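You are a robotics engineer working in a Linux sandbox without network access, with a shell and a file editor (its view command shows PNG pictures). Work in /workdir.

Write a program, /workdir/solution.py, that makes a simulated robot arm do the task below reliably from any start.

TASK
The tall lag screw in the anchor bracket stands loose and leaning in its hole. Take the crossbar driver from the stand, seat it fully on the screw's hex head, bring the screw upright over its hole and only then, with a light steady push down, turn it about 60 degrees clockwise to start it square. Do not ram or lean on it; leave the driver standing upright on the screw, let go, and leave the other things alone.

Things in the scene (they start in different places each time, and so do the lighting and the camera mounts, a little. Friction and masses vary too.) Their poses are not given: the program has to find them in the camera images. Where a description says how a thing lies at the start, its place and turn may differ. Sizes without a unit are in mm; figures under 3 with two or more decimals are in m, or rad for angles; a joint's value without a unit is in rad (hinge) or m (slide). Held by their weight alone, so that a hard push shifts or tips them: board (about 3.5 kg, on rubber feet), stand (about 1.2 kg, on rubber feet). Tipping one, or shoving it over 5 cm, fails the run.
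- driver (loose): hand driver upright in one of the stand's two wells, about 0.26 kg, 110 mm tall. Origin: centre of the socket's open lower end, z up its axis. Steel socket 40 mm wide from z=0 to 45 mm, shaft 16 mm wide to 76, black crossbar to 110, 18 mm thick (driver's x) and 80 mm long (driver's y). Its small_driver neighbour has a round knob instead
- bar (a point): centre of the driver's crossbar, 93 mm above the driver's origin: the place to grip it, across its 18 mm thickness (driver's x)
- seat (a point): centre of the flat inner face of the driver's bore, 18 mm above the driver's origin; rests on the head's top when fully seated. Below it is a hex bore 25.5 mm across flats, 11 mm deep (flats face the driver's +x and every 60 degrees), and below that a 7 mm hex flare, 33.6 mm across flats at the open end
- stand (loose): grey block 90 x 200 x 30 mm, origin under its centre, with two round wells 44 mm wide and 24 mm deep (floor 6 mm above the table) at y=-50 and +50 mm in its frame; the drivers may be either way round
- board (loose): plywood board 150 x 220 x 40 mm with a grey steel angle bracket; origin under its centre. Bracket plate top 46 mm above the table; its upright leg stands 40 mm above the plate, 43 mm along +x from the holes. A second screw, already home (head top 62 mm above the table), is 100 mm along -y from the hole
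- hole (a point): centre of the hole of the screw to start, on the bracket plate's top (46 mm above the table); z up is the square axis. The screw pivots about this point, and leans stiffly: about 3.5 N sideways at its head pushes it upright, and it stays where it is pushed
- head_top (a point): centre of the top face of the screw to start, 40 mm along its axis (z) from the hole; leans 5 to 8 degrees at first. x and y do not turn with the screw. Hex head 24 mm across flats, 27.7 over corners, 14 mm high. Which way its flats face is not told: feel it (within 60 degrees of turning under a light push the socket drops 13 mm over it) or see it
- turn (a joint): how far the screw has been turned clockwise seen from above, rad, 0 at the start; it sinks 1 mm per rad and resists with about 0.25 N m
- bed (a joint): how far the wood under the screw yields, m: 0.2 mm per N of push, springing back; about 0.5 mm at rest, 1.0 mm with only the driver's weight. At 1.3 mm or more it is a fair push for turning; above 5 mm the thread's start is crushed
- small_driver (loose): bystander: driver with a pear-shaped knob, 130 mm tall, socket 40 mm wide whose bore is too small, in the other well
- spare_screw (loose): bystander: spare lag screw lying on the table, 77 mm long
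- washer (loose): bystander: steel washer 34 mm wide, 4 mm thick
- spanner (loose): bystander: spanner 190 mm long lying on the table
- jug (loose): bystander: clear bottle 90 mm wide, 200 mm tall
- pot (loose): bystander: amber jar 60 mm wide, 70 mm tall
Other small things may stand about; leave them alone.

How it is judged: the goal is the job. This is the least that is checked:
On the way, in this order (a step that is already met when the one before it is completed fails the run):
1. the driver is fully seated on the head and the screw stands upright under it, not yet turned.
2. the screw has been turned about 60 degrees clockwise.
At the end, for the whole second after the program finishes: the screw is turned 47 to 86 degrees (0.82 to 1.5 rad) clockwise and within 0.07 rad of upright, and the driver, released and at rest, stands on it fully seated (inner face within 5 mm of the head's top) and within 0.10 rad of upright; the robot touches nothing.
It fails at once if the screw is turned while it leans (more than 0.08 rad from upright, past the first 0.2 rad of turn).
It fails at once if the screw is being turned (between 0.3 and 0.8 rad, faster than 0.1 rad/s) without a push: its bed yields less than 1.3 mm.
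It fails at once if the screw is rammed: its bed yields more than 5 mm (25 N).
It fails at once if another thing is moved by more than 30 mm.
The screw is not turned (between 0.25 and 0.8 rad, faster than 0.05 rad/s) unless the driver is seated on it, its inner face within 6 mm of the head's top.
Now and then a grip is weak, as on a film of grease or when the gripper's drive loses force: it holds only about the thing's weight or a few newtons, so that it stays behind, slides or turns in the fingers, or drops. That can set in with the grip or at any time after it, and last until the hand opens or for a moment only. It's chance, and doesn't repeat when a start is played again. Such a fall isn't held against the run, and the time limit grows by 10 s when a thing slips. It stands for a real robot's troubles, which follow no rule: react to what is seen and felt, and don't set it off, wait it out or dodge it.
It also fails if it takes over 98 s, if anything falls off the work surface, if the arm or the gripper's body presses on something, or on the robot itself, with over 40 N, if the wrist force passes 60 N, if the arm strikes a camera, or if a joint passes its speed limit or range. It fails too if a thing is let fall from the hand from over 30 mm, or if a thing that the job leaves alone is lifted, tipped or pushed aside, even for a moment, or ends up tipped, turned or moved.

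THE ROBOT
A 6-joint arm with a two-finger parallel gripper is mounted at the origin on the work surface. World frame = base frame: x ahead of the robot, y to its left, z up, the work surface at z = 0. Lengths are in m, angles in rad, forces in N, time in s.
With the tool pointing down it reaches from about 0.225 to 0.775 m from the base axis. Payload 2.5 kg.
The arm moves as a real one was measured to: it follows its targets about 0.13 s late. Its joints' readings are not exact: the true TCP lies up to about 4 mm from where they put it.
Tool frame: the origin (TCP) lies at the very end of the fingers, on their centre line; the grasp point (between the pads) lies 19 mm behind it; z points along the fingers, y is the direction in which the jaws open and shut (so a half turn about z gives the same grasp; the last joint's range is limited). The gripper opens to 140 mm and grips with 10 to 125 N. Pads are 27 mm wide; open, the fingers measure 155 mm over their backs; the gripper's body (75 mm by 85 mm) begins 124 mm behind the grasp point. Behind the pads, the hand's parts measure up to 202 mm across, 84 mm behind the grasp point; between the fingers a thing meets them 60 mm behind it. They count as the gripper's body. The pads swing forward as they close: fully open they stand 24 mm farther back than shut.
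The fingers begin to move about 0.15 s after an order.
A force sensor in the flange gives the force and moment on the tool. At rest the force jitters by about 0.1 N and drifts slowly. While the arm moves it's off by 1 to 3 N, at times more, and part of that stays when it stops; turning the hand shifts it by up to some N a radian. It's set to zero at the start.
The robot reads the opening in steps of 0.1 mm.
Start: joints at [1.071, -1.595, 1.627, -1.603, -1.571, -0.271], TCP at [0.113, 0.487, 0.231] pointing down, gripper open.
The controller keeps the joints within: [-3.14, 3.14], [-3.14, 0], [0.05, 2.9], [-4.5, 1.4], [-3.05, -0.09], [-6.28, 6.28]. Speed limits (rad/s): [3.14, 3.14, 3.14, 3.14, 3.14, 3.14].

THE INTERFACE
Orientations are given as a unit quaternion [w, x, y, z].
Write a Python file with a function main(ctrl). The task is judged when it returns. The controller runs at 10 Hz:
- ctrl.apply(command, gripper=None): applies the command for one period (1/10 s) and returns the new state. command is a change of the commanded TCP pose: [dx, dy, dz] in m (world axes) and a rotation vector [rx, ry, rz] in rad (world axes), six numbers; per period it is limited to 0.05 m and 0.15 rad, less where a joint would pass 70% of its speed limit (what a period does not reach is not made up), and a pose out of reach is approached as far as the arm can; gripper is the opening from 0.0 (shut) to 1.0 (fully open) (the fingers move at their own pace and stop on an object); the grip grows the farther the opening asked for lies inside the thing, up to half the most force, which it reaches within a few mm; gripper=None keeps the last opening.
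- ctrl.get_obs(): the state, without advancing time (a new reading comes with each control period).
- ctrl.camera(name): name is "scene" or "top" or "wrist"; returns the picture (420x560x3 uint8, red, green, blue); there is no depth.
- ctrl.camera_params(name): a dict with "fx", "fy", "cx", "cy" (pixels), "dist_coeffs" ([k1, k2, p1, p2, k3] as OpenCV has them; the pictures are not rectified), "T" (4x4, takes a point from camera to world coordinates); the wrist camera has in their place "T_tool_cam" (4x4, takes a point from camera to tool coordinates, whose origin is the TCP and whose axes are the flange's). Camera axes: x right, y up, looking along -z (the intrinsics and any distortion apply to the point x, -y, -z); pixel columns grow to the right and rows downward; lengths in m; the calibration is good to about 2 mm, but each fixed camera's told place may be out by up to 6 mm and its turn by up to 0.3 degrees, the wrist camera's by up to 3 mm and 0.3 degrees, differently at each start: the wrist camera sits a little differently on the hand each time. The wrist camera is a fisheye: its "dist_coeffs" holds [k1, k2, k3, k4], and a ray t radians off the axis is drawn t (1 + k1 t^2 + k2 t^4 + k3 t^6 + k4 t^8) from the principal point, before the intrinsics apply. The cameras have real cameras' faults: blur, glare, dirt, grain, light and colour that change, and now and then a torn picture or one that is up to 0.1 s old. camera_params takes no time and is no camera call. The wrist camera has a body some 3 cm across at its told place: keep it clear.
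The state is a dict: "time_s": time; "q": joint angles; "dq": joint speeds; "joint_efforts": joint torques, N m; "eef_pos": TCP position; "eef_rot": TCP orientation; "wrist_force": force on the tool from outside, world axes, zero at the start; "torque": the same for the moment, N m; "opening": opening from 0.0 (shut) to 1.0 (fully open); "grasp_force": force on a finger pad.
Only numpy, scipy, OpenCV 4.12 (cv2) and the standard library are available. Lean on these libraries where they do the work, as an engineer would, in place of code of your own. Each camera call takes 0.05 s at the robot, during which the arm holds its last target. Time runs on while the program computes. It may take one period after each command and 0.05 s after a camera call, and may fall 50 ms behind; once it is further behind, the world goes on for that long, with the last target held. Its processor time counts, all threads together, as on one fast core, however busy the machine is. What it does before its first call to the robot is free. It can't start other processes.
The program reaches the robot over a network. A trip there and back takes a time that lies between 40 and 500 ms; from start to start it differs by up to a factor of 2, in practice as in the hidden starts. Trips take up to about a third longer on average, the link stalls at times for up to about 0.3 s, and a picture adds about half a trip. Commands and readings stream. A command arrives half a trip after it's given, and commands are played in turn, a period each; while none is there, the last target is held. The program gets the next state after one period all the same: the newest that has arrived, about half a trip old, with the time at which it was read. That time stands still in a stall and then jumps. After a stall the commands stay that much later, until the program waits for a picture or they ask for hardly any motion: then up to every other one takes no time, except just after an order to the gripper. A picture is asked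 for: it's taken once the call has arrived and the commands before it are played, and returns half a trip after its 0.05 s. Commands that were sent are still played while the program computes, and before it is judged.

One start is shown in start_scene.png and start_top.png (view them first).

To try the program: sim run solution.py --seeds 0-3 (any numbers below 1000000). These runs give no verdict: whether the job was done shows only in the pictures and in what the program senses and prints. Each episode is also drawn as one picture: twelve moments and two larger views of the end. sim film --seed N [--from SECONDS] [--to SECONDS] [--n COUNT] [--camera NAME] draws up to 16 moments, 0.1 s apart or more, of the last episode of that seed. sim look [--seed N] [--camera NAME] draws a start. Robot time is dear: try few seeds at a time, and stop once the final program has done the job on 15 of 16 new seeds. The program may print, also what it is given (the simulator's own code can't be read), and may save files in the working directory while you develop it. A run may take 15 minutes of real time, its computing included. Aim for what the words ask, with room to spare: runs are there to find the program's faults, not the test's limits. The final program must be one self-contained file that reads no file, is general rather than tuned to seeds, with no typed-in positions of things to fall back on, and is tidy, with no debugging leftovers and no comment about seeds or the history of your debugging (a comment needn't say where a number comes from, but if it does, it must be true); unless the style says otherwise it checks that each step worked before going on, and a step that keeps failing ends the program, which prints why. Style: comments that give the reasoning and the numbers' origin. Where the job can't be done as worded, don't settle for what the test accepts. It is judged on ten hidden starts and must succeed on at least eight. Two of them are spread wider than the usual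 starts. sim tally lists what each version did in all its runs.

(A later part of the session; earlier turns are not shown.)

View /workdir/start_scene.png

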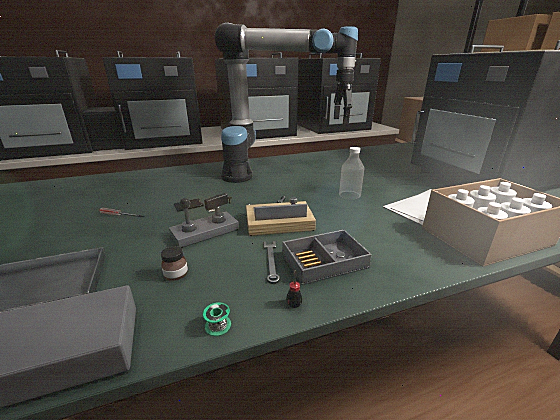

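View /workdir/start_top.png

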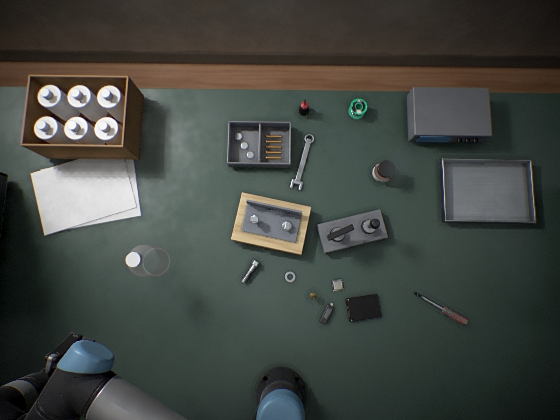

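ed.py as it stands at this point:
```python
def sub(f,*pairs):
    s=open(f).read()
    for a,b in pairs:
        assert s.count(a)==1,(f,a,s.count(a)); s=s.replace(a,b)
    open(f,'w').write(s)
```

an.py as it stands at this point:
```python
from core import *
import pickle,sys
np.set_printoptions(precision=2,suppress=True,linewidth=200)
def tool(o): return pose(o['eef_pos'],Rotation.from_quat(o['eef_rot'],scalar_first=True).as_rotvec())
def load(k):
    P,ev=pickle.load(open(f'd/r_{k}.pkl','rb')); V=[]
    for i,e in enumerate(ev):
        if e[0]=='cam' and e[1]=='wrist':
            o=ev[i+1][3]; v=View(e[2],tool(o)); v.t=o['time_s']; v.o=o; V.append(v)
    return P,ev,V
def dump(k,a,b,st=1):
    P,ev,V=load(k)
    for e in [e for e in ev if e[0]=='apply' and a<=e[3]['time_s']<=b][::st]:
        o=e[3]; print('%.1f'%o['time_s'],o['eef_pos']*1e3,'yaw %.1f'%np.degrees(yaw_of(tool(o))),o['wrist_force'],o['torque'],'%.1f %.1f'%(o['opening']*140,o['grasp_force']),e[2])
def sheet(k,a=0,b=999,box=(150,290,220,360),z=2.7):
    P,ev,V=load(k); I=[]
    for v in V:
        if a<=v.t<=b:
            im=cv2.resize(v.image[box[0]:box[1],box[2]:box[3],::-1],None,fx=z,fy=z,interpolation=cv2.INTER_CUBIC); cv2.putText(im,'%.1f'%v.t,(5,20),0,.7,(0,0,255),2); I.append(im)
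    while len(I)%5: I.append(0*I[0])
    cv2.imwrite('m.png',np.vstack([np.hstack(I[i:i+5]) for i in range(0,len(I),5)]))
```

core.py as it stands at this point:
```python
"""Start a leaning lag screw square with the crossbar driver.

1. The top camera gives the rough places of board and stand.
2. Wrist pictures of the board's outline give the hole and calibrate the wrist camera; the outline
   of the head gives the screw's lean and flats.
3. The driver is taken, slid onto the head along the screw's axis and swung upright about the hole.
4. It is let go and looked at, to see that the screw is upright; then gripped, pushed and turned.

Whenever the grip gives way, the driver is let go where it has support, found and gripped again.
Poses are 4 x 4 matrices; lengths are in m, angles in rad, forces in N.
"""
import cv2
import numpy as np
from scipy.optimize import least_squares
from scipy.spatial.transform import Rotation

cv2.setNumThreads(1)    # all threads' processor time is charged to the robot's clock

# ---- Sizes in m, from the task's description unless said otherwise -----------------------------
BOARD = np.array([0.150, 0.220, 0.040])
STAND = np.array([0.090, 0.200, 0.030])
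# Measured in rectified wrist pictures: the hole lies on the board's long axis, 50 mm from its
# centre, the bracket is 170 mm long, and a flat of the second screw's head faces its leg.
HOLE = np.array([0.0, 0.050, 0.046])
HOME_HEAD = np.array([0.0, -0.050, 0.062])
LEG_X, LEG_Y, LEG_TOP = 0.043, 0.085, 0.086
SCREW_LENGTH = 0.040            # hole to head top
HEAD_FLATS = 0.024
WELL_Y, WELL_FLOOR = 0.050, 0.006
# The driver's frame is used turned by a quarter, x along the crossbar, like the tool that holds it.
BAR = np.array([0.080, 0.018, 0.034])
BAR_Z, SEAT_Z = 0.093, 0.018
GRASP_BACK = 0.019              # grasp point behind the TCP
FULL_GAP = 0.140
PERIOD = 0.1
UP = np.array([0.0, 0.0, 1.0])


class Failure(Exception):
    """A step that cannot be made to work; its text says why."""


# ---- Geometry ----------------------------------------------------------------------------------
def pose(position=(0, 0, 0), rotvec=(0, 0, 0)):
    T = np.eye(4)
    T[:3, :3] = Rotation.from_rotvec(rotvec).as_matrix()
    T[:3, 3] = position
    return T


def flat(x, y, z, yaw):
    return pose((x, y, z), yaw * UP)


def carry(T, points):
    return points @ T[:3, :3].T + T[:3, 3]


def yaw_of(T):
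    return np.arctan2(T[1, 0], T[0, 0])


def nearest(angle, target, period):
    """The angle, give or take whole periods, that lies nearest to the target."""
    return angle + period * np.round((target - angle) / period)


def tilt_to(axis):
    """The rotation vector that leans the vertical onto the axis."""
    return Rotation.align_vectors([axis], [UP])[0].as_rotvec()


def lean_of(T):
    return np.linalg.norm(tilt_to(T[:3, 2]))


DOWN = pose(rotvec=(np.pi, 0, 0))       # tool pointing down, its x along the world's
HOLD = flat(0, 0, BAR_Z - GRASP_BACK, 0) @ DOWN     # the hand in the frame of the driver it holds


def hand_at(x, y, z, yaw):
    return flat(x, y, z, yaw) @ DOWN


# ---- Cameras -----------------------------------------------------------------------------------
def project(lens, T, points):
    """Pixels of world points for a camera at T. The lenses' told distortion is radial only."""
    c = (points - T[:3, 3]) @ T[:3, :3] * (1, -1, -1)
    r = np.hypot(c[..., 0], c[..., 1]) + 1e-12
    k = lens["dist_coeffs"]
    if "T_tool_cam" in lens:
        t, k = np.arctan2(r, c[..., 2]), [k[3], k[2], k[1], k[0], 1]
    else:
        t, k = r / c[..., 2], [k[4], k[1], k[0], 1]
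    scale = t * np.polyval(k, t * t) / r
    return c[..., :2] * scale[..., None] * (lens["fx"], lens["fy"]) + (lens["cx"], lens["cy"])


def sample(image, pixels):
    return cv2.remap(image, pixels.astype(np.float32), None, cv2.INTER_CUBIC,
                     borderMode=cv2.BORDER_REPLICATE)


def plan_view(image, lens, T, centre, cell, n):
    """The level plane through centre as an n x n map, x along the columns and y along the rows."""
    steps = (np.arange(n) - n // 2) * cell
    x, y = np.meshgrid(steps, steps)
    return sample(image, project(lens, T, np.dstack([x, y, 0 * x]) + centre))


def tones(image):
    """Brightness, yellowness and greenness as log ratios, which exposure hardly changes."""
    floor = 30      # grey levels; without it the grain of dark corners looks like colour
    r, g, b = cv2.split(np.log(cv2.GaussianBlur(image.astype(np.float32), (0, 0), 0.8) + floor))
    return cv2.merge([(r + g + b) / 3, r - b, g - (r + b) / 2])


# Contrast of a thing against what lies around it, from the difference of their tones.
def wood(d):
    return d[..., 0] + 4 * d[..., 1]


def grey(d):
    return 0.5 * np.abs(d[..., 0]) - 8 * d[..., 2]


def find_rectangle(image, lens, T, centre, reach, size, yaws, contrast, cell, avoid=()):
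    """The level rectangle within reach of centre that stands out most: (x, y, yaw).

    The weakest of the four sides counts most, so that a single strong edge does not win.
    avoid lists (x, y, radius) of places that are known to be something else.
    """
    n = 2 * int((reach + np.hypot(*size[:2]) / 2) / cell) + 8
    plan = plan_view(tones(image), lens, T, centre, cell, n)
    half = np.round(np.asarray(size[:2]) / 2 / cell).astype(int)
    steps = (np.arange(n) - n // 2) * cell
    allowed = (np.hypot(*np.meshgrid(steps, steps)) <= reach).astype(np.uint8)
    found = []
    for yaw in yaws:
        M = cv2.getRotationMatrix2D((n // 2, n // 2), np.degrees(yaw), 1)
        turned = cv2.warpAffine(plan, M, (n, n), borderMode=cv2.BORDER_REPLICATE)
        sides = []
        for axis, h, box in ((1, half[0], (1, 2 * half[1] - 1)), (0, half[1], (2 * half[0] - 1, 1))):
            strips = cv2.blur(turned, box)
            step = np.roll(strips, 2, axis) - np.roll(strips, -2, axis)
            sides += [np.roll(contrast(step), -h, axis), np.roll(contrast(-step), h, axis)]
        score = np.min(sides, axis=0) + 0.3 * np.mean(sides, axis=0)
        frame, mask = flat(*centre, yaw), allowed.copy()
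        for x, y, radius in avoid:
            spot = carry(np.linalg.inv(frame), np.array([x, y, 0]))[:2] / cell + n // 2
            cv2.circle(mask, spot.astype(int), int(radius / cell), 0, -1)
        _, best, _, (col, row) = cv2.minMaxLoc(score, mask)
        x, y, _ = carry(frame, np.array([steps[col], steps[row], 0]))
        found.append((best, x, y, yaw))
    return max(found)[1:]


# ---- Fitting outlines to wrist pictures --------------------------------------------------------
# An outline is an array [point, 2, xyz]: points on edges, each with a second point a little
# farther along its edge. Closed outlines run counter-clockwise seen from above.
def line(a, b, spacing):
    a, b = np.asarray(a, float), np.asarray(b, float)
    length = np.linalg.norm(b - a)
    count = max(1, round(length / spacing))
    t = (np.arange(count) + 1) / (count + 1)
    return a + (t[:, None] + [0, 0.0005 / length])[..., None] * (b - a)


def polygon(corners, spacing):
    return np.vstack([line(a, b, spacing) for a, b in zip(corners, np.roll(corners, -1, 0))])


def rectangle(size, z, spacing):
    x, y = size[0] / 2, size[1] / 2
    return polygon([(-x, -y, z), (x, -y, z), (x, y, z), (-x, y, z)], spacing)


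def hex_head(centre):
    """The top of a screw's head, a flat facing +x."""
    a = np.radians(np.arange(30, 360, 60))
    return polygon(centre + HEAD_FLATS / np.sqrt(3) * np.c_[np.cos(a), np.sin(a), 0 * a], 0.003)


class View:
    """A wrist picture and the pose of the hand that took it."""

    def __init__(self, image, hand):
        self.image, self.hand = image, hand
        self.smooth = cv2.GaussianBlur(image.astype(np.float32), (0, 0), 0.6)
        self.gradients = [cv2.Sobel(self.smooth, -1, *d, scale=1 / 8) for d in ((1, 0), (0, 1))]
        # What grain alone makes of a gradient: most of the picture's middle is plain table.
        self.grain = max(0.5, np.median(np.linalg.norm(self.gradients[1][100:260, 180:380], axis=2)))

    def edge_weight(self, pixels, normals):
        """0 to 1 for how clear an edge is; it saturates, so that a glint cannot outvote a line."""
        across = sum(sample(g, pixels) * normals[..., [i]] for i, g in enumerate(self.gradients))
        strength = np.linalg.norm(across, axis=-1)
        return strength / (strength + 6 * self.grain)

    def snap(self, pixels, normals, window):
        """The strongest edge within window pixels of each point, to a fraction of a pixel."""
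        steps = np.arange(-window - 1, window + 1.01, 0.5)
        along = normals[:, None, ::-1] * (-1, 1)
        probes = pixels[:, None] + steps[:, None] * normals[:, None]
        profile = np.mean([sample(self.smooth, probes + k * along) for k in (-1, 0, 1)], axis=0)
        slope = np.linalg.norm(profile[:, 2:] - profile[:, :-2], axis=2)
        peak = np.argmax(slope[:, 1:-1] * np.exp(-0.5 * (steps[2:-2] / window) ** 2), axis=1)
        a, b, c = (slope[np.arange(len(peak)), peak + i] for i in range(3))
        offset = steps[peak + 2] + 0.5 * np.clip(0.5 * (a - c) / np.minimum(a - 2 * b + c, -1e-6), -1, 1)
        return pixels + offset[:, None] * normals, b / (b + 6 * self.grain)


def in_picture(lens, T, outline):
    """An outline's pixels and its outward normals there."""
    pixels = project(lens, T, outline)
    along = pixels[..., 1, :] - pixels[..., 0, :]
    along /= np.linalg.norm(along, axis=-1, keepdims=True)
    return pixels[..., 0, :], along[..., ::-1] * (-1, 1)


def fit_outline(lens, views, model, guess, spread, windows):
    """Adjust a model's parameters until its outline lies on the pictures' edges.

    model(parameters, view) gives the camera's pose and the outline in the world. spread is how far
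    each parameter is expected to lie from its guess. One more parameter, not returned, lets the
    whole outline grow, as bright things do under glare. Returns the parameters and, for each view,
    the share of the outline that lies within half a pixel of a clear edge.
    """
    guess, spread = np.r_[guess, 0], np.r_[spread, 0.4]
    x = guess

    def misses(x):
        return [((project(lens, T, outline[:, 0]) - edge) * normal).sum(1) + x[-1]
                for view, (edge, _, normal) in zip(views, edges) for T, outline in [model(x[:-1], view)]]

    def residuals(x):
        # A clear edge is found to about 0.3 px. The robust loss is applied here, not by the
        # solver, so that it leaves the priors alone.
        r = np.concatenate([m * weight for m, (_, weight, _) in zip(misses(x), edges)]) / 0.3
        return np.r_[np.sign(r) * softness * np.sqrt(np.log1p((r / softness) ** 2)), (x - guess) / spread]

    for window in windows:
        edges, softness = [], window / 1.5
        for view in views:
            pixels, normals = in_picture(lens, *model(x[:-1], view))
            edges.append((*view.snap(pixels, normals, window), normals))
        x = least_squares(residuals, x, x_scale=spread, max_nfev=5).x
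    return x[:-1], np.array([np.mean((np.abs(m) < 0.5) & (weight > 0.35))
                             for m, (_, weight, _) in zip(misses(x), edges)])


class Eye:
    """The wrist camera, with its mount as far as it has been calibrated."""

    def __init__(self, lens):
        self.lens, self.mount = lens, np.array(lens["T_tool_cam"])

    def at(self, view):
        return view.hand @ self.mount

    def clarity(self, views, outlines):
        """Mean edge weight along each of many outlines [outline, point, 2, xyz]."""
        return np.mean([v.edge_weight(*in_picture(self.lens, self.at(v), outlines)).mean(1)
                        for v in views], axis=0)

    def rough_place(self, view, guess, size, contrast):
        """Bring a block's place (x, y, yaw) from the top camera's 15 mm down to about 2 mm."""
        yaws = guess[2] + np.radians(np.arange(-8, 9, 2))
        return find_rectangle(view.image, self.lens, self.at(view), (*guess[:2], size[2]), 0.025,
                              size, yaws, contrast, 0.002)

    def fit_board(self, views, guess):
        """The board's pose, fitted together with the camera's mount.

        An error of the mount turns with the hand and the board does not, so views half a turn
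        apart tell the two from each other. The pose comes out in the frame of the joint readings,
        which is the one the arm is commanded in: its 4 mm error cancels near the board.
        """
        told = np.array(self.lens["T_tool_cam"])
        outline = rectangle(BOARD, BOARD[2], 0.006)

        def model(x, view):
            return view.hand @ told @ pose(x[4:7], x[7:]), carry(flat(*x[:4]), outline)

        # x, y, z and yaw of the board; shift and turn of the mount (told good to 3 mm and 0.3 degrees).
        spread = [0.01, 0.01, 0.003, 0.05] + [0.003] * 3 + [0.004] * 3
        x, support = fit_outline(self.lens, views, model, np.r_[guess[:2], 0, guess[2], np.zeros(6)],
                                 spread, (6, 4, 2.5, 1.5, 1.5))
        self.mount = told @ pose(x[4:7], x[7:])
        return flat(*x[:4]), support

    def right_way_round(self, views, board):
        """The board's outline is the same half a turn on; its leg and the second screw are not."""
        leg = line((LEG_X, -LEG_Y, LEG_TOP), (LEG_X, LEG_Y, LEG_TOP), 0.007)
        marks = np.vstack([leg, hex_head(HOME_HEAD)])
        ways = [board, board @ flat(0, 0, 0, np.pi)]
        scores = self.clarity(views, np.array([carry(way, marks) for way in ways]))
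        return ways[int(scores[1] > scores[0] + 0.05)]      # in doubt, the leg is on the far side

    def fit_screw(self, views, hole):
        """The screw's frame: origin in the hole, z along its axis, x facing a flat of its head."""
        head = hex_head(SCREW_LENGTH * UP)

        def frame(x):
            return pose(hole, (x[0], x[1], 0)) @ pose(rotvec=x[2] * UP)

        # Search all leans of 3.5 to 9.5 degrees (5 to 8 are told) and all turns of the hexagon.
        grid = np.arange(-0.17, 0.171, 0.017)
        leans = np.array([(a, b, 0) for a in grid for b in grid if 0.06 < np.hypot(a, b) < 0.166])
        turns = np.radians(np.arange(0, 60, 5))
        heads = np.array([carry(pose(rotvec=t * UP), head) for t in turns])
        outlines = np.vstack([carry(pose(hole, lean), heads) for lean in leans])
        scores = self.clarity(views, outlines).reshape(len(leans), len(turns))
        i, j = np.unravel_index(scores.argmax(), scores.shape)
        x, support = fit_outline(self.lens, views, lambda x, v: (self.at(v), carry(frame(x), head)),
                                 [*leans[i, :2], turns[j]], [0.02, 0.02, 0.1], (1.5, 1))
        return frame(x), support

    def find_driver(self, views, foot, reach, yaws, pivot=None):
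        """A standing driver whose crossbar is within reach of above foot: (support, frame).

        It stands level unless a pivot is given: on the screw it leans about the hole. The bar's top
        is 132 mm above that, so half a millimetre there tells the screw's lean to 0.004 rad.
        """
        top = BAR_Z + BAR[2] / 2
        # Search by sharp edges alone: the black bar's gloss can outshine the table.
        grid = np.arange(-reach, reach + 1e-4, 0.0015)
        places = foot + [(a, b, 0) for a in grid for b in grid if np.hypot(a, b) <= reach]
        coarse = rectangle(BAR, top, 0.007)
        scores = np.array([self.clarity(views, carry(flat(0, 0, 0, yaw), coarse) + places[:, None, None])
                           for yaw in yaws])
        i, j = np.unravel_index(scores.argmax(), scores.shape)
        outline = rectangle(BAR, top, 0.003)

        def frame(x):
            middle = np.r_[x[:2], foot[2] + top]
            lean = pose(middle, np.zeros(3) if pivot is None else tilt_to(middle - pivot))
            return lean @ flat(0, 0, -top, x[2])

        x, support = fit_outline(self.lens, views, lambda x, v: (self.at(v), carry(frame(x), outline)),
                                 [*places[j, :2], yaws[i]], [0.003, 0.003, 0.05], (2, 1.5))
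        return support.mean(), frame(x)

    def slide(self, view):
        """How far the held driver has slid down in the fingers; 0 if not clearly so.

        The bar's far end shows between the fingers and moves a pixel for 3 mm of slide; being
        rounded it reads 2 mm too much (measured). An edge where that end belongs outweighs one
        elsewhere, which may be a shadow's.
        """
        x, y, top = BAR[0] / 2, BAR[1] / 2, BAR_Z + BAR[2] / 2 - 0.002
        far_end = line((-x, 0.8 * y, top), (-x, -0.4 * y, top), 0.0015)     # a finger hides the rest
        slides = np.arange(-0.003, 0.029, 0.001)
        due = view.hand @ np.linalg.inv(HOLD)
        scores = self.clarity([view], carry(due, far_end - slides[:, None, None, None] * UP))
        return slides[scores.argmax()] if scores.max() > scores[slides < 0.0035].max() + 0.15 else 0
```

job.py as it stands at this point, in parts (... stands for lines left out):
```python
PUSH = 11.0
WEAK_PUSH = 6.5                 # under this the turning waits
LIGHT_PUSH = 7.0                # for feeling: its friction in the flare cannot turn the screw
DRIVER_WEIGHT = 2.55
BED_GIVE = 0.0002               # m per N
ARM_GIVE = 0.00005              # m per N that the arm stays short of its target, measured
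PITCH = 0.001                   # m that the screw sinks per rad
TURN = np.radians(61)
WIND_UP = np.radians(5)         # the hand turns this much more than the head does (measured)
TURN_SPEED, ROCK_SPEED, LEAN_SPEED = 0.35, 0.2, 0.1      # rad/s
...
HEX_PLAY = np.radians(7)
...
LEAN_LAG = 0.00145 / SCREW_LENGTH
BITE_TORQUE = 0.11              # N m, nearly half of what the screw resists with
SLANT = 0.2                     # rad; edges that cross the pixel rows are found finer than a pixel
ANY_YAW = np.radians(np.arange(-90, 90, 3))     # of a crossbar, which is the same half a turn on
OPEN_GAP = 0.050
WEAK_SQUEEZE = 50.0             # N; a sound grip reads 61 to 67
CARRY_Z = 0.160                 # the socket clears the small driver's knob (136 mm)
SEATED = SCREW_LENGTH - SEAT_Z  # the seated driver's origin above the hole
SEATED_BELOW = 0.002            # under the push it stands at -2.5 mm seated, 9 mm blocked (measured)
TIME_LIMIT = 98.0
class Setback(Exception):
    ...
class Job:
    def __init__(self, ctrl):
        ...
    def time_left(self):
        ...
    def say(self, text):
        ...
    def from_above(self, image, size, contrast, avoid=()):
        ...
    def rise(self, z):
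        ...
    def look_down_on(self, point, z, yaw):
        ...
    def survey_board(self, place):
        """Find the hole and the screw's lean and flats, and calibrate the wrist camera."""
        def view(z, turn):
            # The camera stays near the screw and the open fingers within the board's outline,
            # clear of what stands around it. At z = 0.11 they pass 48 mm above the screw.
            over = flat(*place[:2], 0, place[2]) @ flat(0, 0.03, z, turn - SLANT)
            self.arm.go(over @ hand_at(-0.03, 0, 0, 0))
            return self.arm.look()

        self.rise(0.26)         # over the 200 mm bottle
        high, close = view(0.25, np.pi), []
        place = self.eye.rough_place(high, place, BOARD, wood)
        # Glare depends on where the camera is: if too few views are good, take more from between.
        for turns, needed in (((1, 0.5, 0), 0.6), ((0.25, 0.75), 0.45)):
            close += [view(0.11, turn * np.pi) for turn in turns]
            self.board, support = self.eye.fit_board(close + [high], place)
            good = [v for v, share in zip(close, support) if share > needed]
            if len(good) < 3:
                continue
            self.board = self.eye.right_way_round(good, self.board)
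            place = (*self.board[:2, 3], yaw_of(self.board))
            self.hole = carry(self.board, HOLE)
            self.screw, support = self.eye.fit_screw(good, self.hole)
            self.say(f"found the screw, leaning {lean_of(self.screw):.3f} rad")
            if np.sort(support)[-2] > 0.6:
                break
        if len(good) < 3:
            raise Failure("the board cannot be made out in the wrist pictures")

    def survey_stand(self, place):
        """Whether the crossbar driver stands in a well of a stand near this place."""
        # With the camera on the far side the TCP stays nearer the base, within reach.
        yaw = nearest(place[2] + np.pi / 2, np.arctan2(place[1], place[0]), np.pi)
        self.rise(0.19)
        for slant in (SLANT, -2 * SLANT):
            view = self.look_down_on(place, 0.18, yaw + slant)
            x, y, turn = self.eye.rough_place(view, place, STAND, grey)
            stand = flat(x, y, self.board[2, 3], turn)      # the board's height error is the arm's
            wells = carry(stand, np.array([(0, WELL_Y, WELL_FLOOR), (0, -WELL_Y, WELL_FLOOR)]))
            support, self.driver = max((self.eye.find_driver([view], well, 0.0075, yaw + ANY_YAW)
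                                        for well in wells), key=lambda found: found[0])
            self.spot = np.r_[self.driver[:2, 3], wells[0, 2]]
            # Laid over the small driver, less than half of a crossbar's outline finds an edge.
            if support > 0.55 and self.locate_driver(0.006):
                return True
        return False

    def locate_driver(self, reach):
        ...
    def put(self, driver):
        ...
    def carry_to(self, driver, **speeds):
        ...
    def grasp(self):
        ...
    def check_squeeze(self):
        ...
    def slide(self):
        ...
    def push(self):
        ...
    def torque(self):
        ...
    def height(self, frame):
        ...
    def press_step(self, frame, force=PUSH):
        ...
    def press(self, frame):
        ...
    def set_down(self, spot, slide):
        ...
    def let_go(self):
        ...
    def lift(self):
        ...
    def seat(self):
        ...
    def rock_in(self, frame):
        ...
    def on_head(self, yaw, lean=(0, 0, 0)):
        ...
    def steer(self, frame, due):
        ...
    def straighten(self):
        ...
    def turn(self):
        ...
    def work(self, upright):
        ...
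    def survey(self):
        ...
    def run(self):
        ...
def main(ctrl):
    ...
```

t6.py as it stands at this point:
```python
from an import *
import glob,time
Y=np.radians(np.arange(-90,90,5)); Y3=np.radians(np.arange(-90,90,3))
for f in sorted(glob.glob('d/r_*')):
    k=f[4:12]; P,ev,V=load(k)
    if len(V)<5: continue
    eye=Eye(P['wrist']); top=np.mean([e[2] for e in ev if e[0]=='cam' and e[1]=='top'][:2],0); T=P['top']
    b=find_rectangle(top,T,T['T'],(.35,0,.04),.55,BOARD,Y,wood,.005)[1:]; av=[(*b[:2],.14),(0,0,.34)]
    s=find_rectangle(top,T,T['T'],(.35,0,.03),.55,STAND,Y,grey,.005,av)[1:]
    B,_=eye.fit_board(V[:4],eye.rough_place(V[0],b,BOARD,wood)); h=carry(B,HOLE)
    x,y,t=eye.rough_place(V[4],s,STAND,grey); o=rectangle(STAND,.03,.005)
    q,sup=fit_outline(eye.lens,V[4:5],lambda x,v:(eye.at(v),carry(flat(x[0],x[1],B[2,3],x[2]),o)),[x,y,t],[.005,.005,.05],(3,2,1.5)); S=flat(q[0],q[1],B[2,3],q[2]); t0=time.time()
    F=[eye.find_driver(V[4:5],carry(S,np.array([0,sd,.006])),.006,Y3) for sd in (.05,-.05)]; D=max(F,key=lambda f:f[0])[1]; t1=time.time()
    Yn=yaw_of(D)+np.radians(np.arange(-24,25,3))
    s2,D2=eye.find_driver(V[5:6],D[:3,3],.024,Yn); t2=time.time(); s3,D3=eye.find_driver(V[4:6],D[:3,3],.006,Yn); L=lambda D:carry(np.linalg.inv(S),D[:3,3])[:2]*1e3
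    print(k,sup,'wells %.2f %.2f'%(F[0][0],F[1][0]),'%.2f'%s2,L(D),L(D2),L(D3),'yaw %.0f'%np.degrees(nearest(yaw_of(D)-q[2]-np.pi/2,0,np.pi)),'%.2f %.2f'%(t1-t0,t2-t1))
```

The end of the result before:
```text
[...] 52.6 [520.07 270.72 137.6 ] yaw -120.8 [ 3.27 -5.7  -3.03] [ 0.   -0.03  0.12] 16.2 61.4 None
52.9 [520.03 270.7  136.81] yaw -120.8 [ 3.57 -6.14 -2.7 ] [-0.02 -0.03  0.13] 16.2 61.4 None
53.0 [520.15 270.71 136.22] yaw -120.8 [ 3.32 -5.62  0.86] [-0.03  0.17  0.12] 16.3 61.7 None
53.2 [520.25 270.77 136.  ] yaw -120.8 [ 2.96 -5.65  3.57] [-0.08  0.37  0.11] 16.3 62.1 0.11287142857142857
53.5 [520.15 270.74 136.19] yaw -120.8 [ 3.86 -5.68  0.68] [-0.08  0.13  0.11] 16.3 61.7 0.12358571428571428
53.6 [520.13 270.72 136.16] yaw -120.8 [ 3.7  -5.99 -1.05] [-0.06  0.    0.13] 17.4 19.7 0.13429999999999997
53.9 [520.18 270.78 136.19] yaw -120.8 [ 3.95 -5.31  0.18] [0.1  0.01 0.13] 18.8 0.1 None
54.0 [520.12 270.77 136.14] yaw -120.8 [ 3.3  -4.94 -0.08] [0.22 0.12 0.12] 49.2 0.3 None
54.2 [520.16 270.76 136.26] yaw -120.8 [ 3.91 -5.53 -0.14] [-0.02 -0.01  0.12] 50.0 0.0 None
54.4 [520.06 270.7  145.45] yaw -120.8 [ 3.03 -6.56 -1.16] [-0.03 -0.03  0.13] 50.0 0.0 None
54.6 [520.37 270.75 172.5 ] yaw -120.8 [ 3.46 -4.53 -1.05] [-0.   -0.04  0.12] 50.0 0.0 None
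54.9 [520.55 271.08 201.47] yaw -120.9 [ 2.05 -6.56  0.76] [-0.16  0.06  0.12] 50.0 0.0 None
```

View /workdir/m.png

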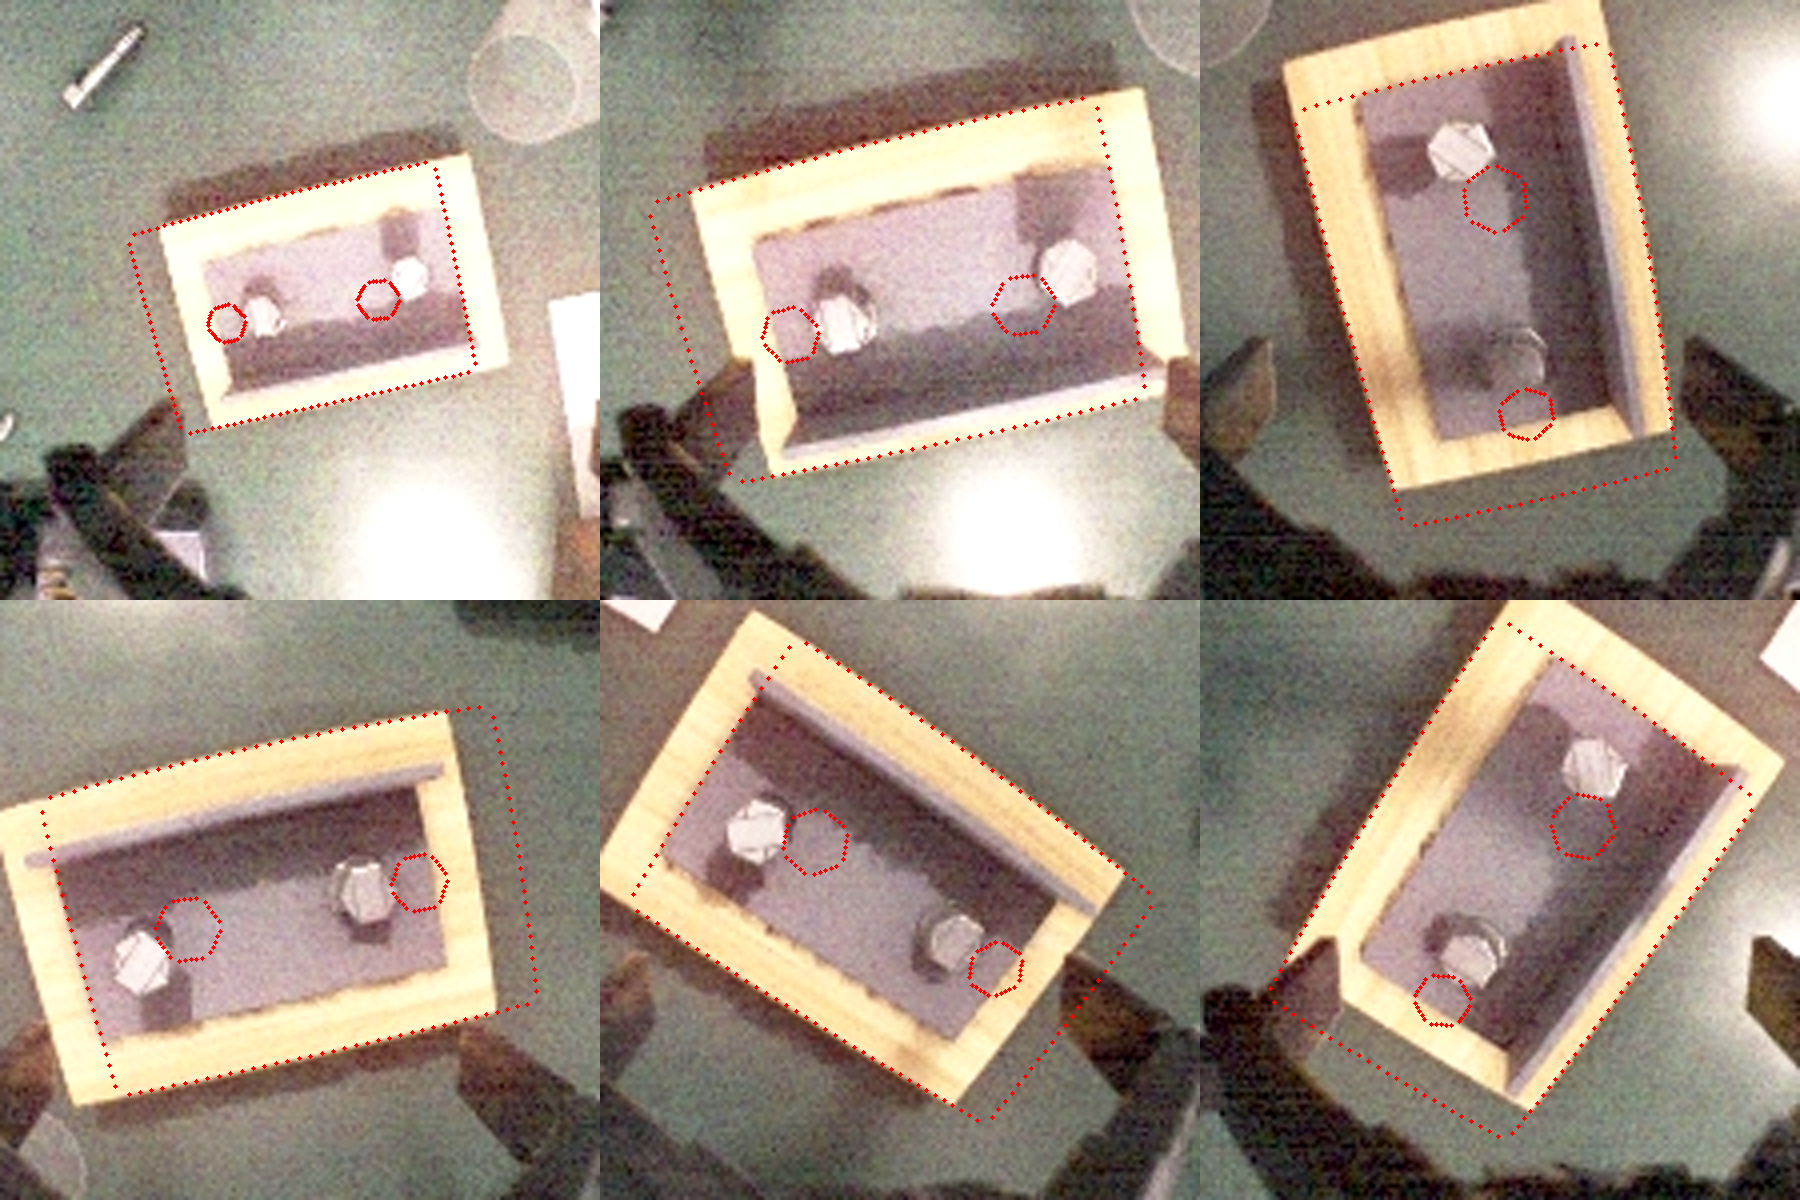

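```bash
cd /workdir; python3 - <<'E'
from ed import sub
s=open('core.py').read()
a=s.index("    def rough_place("); b=s.index("    def fit_board(")
s=s[:a]+'''    def search(self, views, outline, centre, reach, step, yaws):
        """The place (x, y, yaw) within reach of centre at which a level outline shows best.

        Only sharp edges count, not colours: glare bleaches wood, and black gloss can outshine the table.
        """
        grid = np.arange(-reach, reach + 1e-4, step)
        places = np.add(centre, [(a, b, 0) for a in grid for b in grid if np.hypot(a, b) <= reach])
        scores = np.array([self.clarity(views, carry(flat(0, 0, 0, yaw), outline) + places[:, None, None])
                           for yaw in yaws])
        i, j = np.unravel_index(scores.argmax(), scores.shape)
        return (*places[j, :2], yaws[i])

    def rough_place(self, view, guess, outline):
        """Bring a block's place (x, y, yaw) from the top camera's 15 mm down to about 2 mm."""
        yaws = guess[2] + np.radians(np.arange(-7.5, 8, 1.5))
        return self.search([view], outline, (*guess[:2], 0), 0.022, 0.002, yaws)

    def rough_board(self, view, guess):
        # With the plate's ends in the outline, neither can pass for an end of the board 25 mm away.
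        ends = [line((-LEG_X, y, HOLE[2]), (LEG_X, y, HOLE[2]), 0.006) for y in (-LEG_Y, LEG_Y)]
        return self.rough_place(view, guess, np.vstack([rectangle(BOARD, BOARD[2], 0.01), *ends]))

'''+s[b:]
a=s.index("        # Search by sharp edges alone"); b=s.index("        outline = rectangle(BAR, top, 0.003)")
s=s[:a]+"        guess = self.search(views, rectangle(BAR, top, 0.007), foot, reach, 0.0015, yaws)\n"+s[b:]
open('core.py','w').write(s)
sub('core.py',("[*places[j, :2], yaws[i]], [0.003","guess, [0.003"),
("A standing driver whose crossbar is within reach of above foot: (support, frame).","A standing driver whose crossbar is within reach of being above foot: (support, frame)."))
sub('job.py',("self.eye.rough_place(high, place, BOARD, wood)","self.eye.rough_board(high, place)"),
("self.eye.rough_place(view, place, STAND, grey)","self.eye.rough_place(view, place, rectangle(STAND, STAND[2], 0.008))"),
('''            self.say(f"found the screw, leaning {lean_of(self.screw):.3f} rad")
            if np.sort(support)[-2] > 0.6:
                break
        if len(good) < 3:
            raise Failure("the board cannot be made out in the wrist pictures")
''','''            # A head where the board's pose says, in two views at least, confirms that pose too.
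            if np.sort(support)[-2] > needed:
                self.say(f"found the screw, leaning {lean_of(self.screw):.3f} rad")
                return
        raise Failure("the board and its screw cannot be made out in the wrist pictures")
'''),("((0.25, 0.75), 0.45)","((0.25, 0.75), 0.4)"))
E
cat > t6.py <<'E'
from an import *
import glob,time
Y=np.radians(np.arange(-90,90,5)); Y3=np.radians(np.arange(-90,90,3))
for f in sorted(glob.glob('d/r_*')):
    k=f[4:12]; P,ev,V=load(k)
    eye=Eye(P['wrist']); top=np.mean([e[2] for e in ev if e[0]=='cam' and e[1]=='top'][:2],0); T=P['top']
    b=find_rectangle(top,T,T['T'],(.3,0,.04),.56,BOARD,Y,wood,.005); av=[(*b[:2],.12),(0,0,.32)]
    s=find_rectangle(top,T,T['T'],(.3,0,.03),.56,STAND,Y,grey,.005,av); t0=time.time(); g=eye.rough_board(V[0],b); t0=time.time()-t0
    B,sb=eye.fit_board(V[:4],g); h=carry(B,HOLE); S0,ss=eye.fit_screw(V[1:4],h); v=[v for v in V if abs(v.hand[2,3]-.18)<.001][0]
    x,y,t=eye.rough_place(v,s,rectangle(STAND,.03,.008)); S=flat(x,y,B[2,3],t)
    F=[eye.find_driver([v],carry(S,np.array([0,sd,.006])),.0075,Y3) for sd in (.05,-.05)]; D=max(F,key=lambda f:f[0])[1]
    print(k,'top',(B[:2,3]-b[:2])*1e3,'rough',(B[:2,3]-g[:2])*1e3,sb.min().round(2),np.allclose(B,eye.right_way_round(V[1:4],B)),ss,'%.3f'%lean_of(S0),'| top',(np.r_[x,y]-s[:2])*1e3,'wells %.2f %.2f'%(F[0][0],F[1][0]),carry(np.linalg.inv(S),D[:3,3])[:2]*1e3,'%.2f'%t0)
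E
python3 t6.py
```

```text
235d2f9e top [-3.36 -2.52] rough [-1.36 -2.52] 0.83 True [0.37 0.87 0.77] 0.129 | top [ 2. -4.] wells 0.98 0.23 [-0.51 50.23] 0.13
237301a1 top [7.39 3.07] rough [-0.61 -0.93] 0.92 True [0.97 0.9  1.  ] 0.104 | top [6. 2.] wells 0.26 0.94 [  0.55 -50.3 ] 0.14
23818e26 top [-3.87 -0.33] rough [ 0.13 -0.33] 0.94 True [0.6  0.83 0.7 ] 0.090 | top [-4. -4.] wells 0.36 0.88 [  0.55 -48.97] 0.11
2383752c top [12.06 -4.06] rough [ 0.06 -0.06] 0.92 True [0.67 0.83 0.93] 0.129 | top [ 12. -10.] wells 0.26 0.92 [ -1.45 -49.69] 0.12
238dc6dc top [5.27 6.28] rough [-0.73 -1.72] 0.94 True [0.87 0.77 0.73] 0.120 | top [4. 6.] wells 0.24 0.94 [ -0.94 -51.06] 0.17
238f6c26 top [-8.06 -3.71] rough [-0.06 -1.71] 0.9 True [0.97 0.97 0.93] 0.097 | top [-6. -4.] wells 0.94 0.29 [ 0.01 48.4 ] 0.11
238fadb3 top [ 5.02 -3.39] rough [-0.98  0.61] 0.93 True [0.8  0.77 0.9 ] 0.082 | top [ 6. -6.] wells 0.27 0.92 [ -0.96 -49.2 ] 0.11
2393c541 top [-0.8   1.17] rough [1.2  3.17] 0.93 True [0.77 0.8  0.67] 0.126 | top [ 4. -2.] wells 0.95 0.20 [ 0.77 48.47] 0.13
239d217a top [3.6  0.38] rough [-0.4   4.38] 0.94 True [0.8  0.9  0.77] 0.121 | top [ 4. -4.] wells 0.33 0.91 [  1.5  -49.98] 0.11
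23a069ea top [-0.87  0.8 ] rough [1.13 0.8 ] 0.94 True [0.67 0.8  0.97] 0.116 | top [ 4. -2.] wells 0.82 0.29 [-0.67 49.68] 0.11
23a13af1 top [2.75 3.63] rough [0.75 1.63] 0.94 True [0.7  0.7  0.93] 0.091 | top [2. 4.] wells 0.95 0.27 [-1.11 49.12] 0.11
23a2bb79 top [7.43 2.77] rough [-2.57 -3.23] 0.94 True [1.   0.93 0.97] 0.100 | top [ 8. -2.] wells 0.29 1.00 [ -1.62 -49.64] 0.12
23aa4834 top [ 7.46 -3.54] rough [-0.54  2.46] 0.94 True [0.97 0.93 1.  ] 0.123 | top [12. -8.] wells 0.94 0.29 [-0.21 50.55] 0.11
23b3ffb2 top [ 1.46 -3.82] rough [-2.54  0.18] 0.94 True [1.   0.7  0.93] 0.111 | top [ 2. -8.] wells 0.18 0.91 [  0.2  -48.65] 0.11
23bbb9b1 top [ 4.39 -1.71] rough [0.39 0.29] 0.95 True [0.93 0.67 1.  ] 0.116 | top [ 8. -6.] wells 0.97 0.36 [ 0.87 50.03] 0.11
23bca16f top [-1.05  3.24] rough [ 0.95 -0.76] 0.94 True [0.9  0.87 0.97] 0.096 | top [10.  2.] wells 0.21 0.97 [ -0.89 -50.76] 0.11
23ca2cf0 top [2.3 4.3] rough [-1.7  0.3] 0.94 True [0.9  0.87 0.73] 0.095 | top [0. 4.] wells 0.80 0.29 [-0.31 49.2 ] 0.11
23d18c95 top [3.22 6.26] rough [-0.78  0.26] 0.94 True [0.8  0.97 0.93] 0.116 | top [6. 8.] wells 0.35 0.79 [  1.12 -50.33] 0.11
23d904ab top [-1.29 -0.2 ] rough [ 0.71 -2.2 ] 0.94 True [0.9  0.9  0.93] 0.115 | top [-4. -4.] wells 0.27 0.83 [ -0.15 -49.06] 0.11
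23dbe202 top [2.95 2.57] rough [-1.05  0.57] 0.91 True [0.93 0.8  0.73] 0.124 | top [10.  0.] wells 0.89 0.36 [-0.39 49.82] 0.10
23fb69c4 top [6.94 6.53] rough [-3.06  0.53] 0.9 True [0.93 0.77 0.47] 0.111 | top [10.  8.] wells 0.88 0.36 [ 0.07 48.79] 0.12
24028cf5 top [1.53 7.37] rough [-0.47 -0.63] 0.94 True [0.97 0.83 1.  ] 0.100 | top [4. 6.] wells 0.23 0.94 [  0.65 -50.97] 0.11
24098d9e top [-3.82 -0.9 ] rough [-1.82 -0.9 ] 0.95 True [0.8  0.87 0.7 ] 0.131 | top [-2.  0.] wells 1.00 0.24 [ 0.63 49.16] 0.11
24114555 top [-6.51 -7.66] rough [ 1.49 -1.66] 0.95 True [0.8  0.97 0.77] 0.091 | top [-4. -4.] wells 0.32 0.91 [ -0.71 -49.97] 0.11
```

```bash
cd /workdir; sed -i 's/(\*guess\[:2\], 0), 0.022, 0.002/(*guess[:2], 0), 0.024, 0.002/' core.py; cat core.py arm.py job.py > solution.py; sim run solution.py --seeds 1013,2000-2007 | grep -v -e printed -e drawn
```

```text
seed 1013: ran (51.8 s, 0.59 s of it while the program computed)
  peaks (forces smoothed over 0.04 s; joint_speed as a share of its limit): {'wrist_N': 9.26, 'joint_speed': 0.44}
     11.3 s  found the screw, leaning 0.118 rad
     29.6 s  the driver is seated
     37.1 s  the screw leans 0.017 rad
     50.4 s  the screw leans 0.013 rad
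     50.4 s  done: the driver stands 59 degrees on from its bite
seed 2000: ran (53.24 s, 0.57 s of it while the program computed)
  peaks (forces smoothed over 0.04 s; joint_speed as a share of its limit): {'wrist_N': 9.62, 'joint_speed': 0.43}
     11.5 s  found the screw, leaning 0.114 rad
     30.8 s  the driver is seated
     38.4 s  the screw leans 0.015 rad
     51.8 s  the screw leans 0.017 rad
     51.8 s  done: the driver stands 59 degrees on from its bite
seed 2001: ran (51.83 s, 0.51 s of it while the program computed)
  peaks (forces smoothed over 0.04 s; joint_speed as a share of its limit): {'wrist_N': 9.91, 'joint_speed': 0.45}
     11.7 s  found the screw, leaning 0.097 rad
     29.1 s  the driver is seated
     36.8 s  the screw leans 0.014 rad
     50.4 s  the screw leans 0.010 rad
     50.4 s  done: the driver stands 59 degrees on from its bite
seed 2002: ran (54.43 s, 0.6 s of it while the program computed)
  peaks (forces smoothed over 0.04 s; joint_speed as a share of its limit): {'wrist_N': 10.02, 'joint_speed': 0.46}
     11.9 s  found the screw, leaning 0.121 rad
     31.0 s  the driver is seated
     38.8 s  the screw leans 0.019 rad
     53.0 s  the screw leans 0.016 rad
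     53.0 s  done: the driver stands 59 degrees on from its bite
seed 2003: ran (49.64 s, 0.53 s of it while the program computed)
  peaks (forces smoothed over 0.04 s; joint_speed as a share of its limit): {'wrist_N': 8.4, 'joint_speed': 0.44}
     10.3 s  found the screw, leaning 0.111 rad
     28.1 s  the driver is seated
     35.1 s  the screw leans 0.011 rad
     48.2 s  the screw leans 0.006 rad
     48.2 s  done: the driver stands 59 degrees on from its bite
seed 2004: ran (73.03 s, 0.62 s of it while the program computed)
  peaks (forces smoothed over 0.04 s; joint_speed as a share of its limit): {'wrist_N': 9.27, 'joint_speed': 0.45}
     11.3 s  found the screw, leaning 0.102 rad
     28.2 s  the driver is seated
     35.3 s  the screw leans 0.014 rad
     37.8 s  the fingers squeeze with only 12 N; letting go to grip again
     41.9 s  the screw leans 0.015 rad
     44.4 s  the fingers squeeze with only 6 N; letting go to grip again
     48.4 s  the screw leans 0.015 rad
     54.2 s  the fingers squeeze with only 43 N; letting go to grip again
     58.4 s  the screw leans 0.019 rad
     71.6 s  the screw leans 0.006 rad
     71.6 s  done: the driver stands 58 degrees on from its bite
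seed 2005: ran (52.58 s, 0.64 s of it while the program computed)
  peaks (forces smoothed over 0.04 s; joint_speed as a share of its limit): {'wrist_N': 9.52, 'joint_speed': 0.43}
     11.3 s  found the screw, leaning 0.099 rad
     30.3 s  the driver is seated
     37.7 s  the screw leans 0.004 rad
     51.2 s  the screw leans 0.011 rad
     51.2 s  done: the driver stands 58 degrees on from its bite
seed 2006: ran (50.33 s, 0.5 s of it while the program computed)
  peaks (forces smoothed over 0.04 s; joint_speed as a share of its limit): {'wrist_N': 10.12, 'joint_speed': 0.45}
     11.4 s  found the screw, leaning 0.119 rad
     28.6 s  the driver is seated
     35.8 s  the screw leans 0.007 rad
     48.9 s  the screw leans 0.009 rad
     48.9 s  done: the driver stands 59 degrees on from its bite
seed 2007: ran (52.15 s, 0.55 s of it while the program computed)
  peaks (forces smoothed over 0.04 s; joint_speed as a share of its limit): {'wrist_N': 8.87, 'joint_speed': 0.46}
     11.2 s  found the screw, leaning 0.100 rad
     30.1 s  the driver is seated
     37.5 s  the screw leans 0.008 rad
     50.8 s  the screw leans 0.009 rad
     50.8 s  done: the driver stands 58 degrees on from its bite
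9 run
```

```bash
cd /workdir; sim run solution.py --seeds 2008-2015 | grep -v -e printed; sim tally | tail -20; grep -n -i -e seed -e dbg -e debug -e 'open(' solution.py; awk 'length>112' solution.py
```

```text
seed 2008: ran (53.9 s, 0.59 s of it while the program computed)
  peaks (forces smoothed over 0.04 s; joint_speed as a share of its limit): {'wrist_N': 9.79, 'joint_speed': 0.45}
     11.8 s  found the screw, leaning 0.140 rad
     30.8 s  the driver is seated
     38.6 s  the screw leans 0.018 rad
     52.5 s  the screw leans 0.015 rad
     52.5 s  done: the driver stands 59 degrees on from its bite
seed 2009: ran (52.81 s, 0.58 s of it while the program computed)
  peaks (forces smoothed over 0.04 s; joint_speed as a share of its limit): {'wrist_N': 8.59, 'joint_speed': 0.44}
     10.8 s  found the screw, leaning 0.095 rad
     30.6 s  the driver is seated
     37.7 s  the screw leans 0.013 rad
     51.4 s  the screw leans 0.017 rad
     51.4 s  done: the driver stands 57 degrees on from its bite
seed 2010: ran (49.63 s, 0.49 s of it while the program computed)
  peaks (forces smoothed over 0.04 s; joint_speed as a share of its limit): {'wrist_N': 9.56, 'joint_speed': 0.47}
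     11.2 s  found the screw, leaning 0.102 rad
     27.9 s  the driver is seated
     35.0 s  the screw leans 0.011 rad
     48.2 s  the screw leans 0.014 rad
     48.2 s  done: the driver stands 58 degrees on from its bite
seed 2011: ran (51.97 s, 0.41 s of it while the program computed)
  peaks (forces smoothed over 0.04 s; joint_speed as a share of its limit): {'wrist_N': 9.48, 'joint_speed': 0.46}
     11.8 s  found the screw, leaning 0.133 rad
     29.2 s  the driver is seated
     36.8 s  the screw leans 0.016 rad
     50.5 s  the screw leans 0.020 rad
     50.5 s  done: the driver stands 58 degrees on from its bite
seed 2012: ran (65.48 s, 0.71 s of it while the program computed)
  peaks (forces smoothed over 0.04 s; joint_speed as a share of its limit): {'wrist_N': 9.38, 'joint_speed': 0.43}
     10.7 s  found the screw, leaning 0.122 rad
     28.8 s  the driver is seated
     36.2 s  the screw leans 0.023 rad
     38.9 s  the fingers squeeze with only 18 N; letting go to grip again
     42.8 s  the screw leans 0.023 rad
     46.6 s  the driver slid in the fingers under the push; letting go to grip again
     50.5 s  the screw leans 0.023 rad
     64.1 s  the screw leans 0.014 rad
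     64.1 s  done: the driver stands 59 degrees on from its bite
seed 2013: ran (58.44 s, 0.82 s of it while the program computed)
  peaks (forces smoothed over 0.04 s; joint_speed as a share of its limit): {'wrist_N': 9.61, 'joint_speed': 0.45}
     11.3 s  found the screw, leaning 0.119 rad
     36.2 s  the driver is seated
     43.5 s  the screw leans 0.013 rad
     57.0 s  the screw leans 0.011 rad
     57.0 s  done: the driver stands 59 degrees on from its bite
seed 2014: ran (51.57 s, 0.53 s of it while the program computed)
  peaks (forces smoothed over 0.04 s; joint_speed as a share of its limit): {'wrist_N': 9.65, 'joint_speed': 0.45}
     11.2 s  found the screw, leaning 0.105 rad
     29.1 s  the driver is seated
     36.5 s  the screw leans 0.015 rad
     50.1 s  the screw leans 0.010 rad
     50.1 s  done: the driver stands 59 degrees on from its bite
seed 2015: ran (51.13 s, 0.57 s of it while the program computed)
  peaks (forces smoothed over 0.04 s; joint_speed as a share of its limit): {'wrist_N': 10.16, 'joint_speed': 0.45}
     11.7 s  found the screw, leaning 0.118 rad
     28.7 s  the driver is seated
     36.1 s  the screw leans 0.013 rad
     49.7 s  the screw leans 0.016 rad
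     49.7 s  done: the driver stands 59 degrees on from its bite
seed 2008 drawn, picture: /workdir/pics/film_77_2008.png
seed 2009 drawn, picture: /workdir/pics/film_77_2009.png
seed 2010 drawn, picture: /workdir/pics/film_77_2010.png
seed 2011 drawn, picture: /workdir/pics/film_77_2011.png
seed 2012 drawn, picture: /workdir/pics/film_77_2012.png
seed 2013 drawn, picture: /workdir/pics/film_77_2013.png
seed 2014 drawn, picture: /workdir/pics/film_77_2014.png
seed 2015 drawn, picture: /workdir/pics/film_77_2015.png
8 run
version 1, p0.py: 2 runs, on seeds 0-1; peak wrist force 0 N, highest fall 0 mm, largest shift of a thing to be left alone 0 mm
version 2, p1.py: 3 runs, on seeds 0-2; peak wrist force 2 N, highest fall 0 mm, largest shift of a thing to be left alone 0 mm
version 3, dev.py: 1 runs, on seeds 1; peak wrist force 6 N, highest fall 0 mm, largest shift of a thing to be left alone 0 mm
version 4, dev.py: 4 runs, on seeds 0,2-4; peak wrist force 10 N, highest fall 0 mm, largest shift of a thing to be left alone 0 mm
version 5, dev.py: 4 runs, on seeds 2-3,5-6; peak wrist force 16 N, highest fall 3 mm, largest shift of a thing to be left alone 0 mm
version 6, dev.py: 8 runs, on seeds 7-14; peak wrist force 50 N, highest fall 0 mm, largest shift of a thing to be left alone 0 mm
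version 7, dev.py: 10 runs, on seeds 9,12,15-22; peak wrist force 10 N, highest fall 0 mm, largest shift of a thing to be left alone 0 mm
version 8, dev.py: 6 runs, on seeds 15-20; peak wrist force 18 N, highest fall 0 mm, largest shift of a thing to be left alone 0 mm
version 9, dev.py: 4 runs, on seeds 15-17,19; peak wrist force 11 N, highest fall 0 mm, largest shift of a thing to be left alone 0 mm
version 10, solution.py: 17 runs, on seeds 134,1000-1015; peak wrist force 10 N, highest fall 1 mm, largest shift of a thing to be left alone 0 mm
version 11, dev.py: 1 runs, on seeds 1013; peak wrist force 9 N, highest fall 10 mm, largest shift of a thing to be left alone 0 mm
version 12, solution.py as it stands: 17 runs, on seeds 1013,2000-2015; peak wrist force 10 N, highest fall 0 mm, largest shift of a thing to be left alone 0 mm
```

View /workdir/pics/film_77_2013.png

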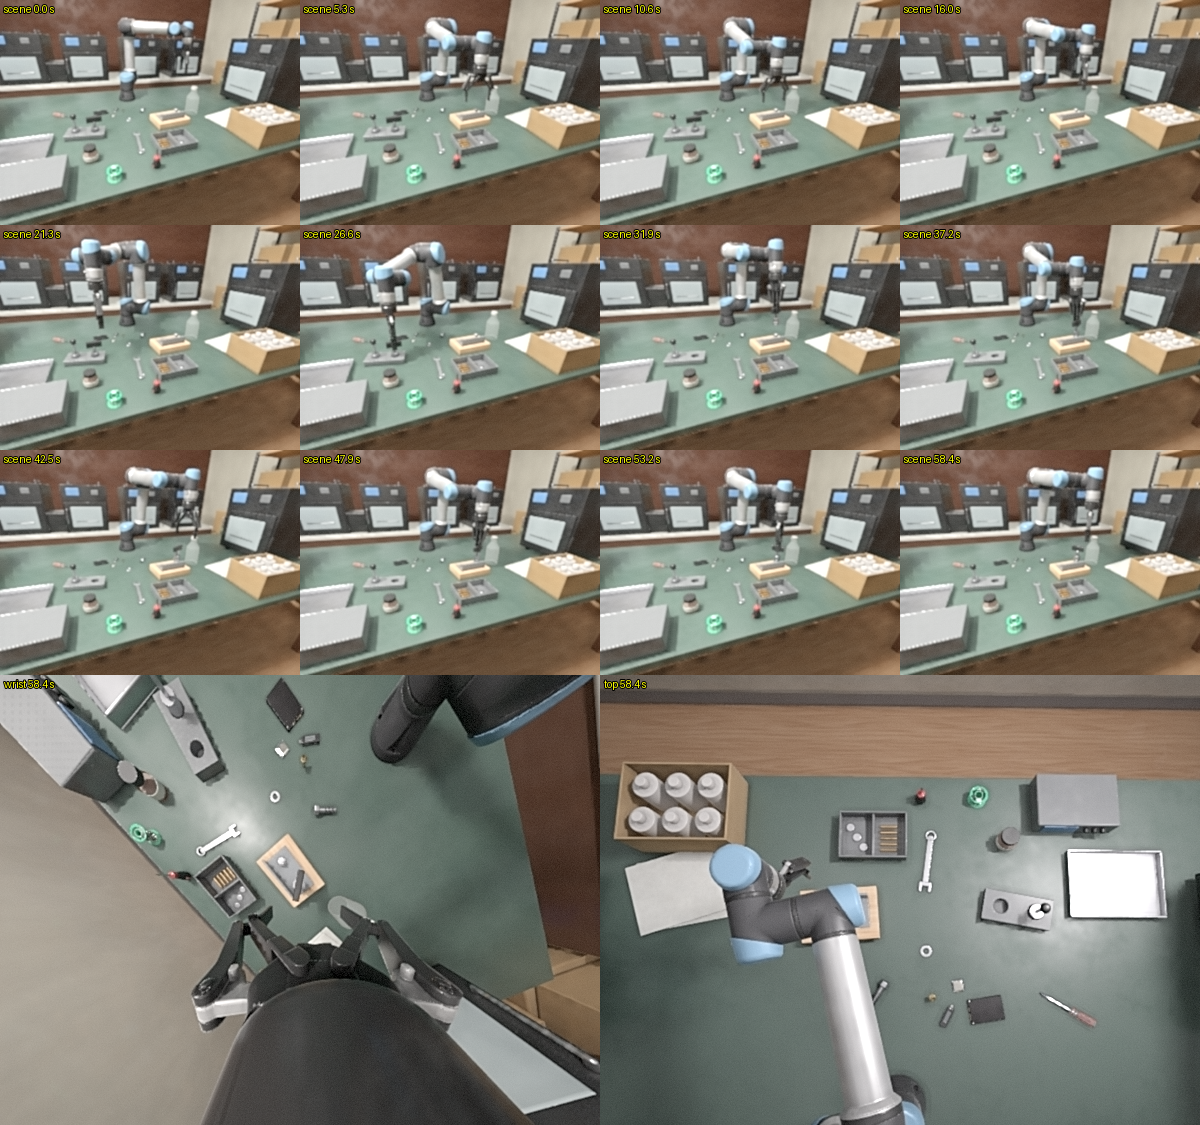

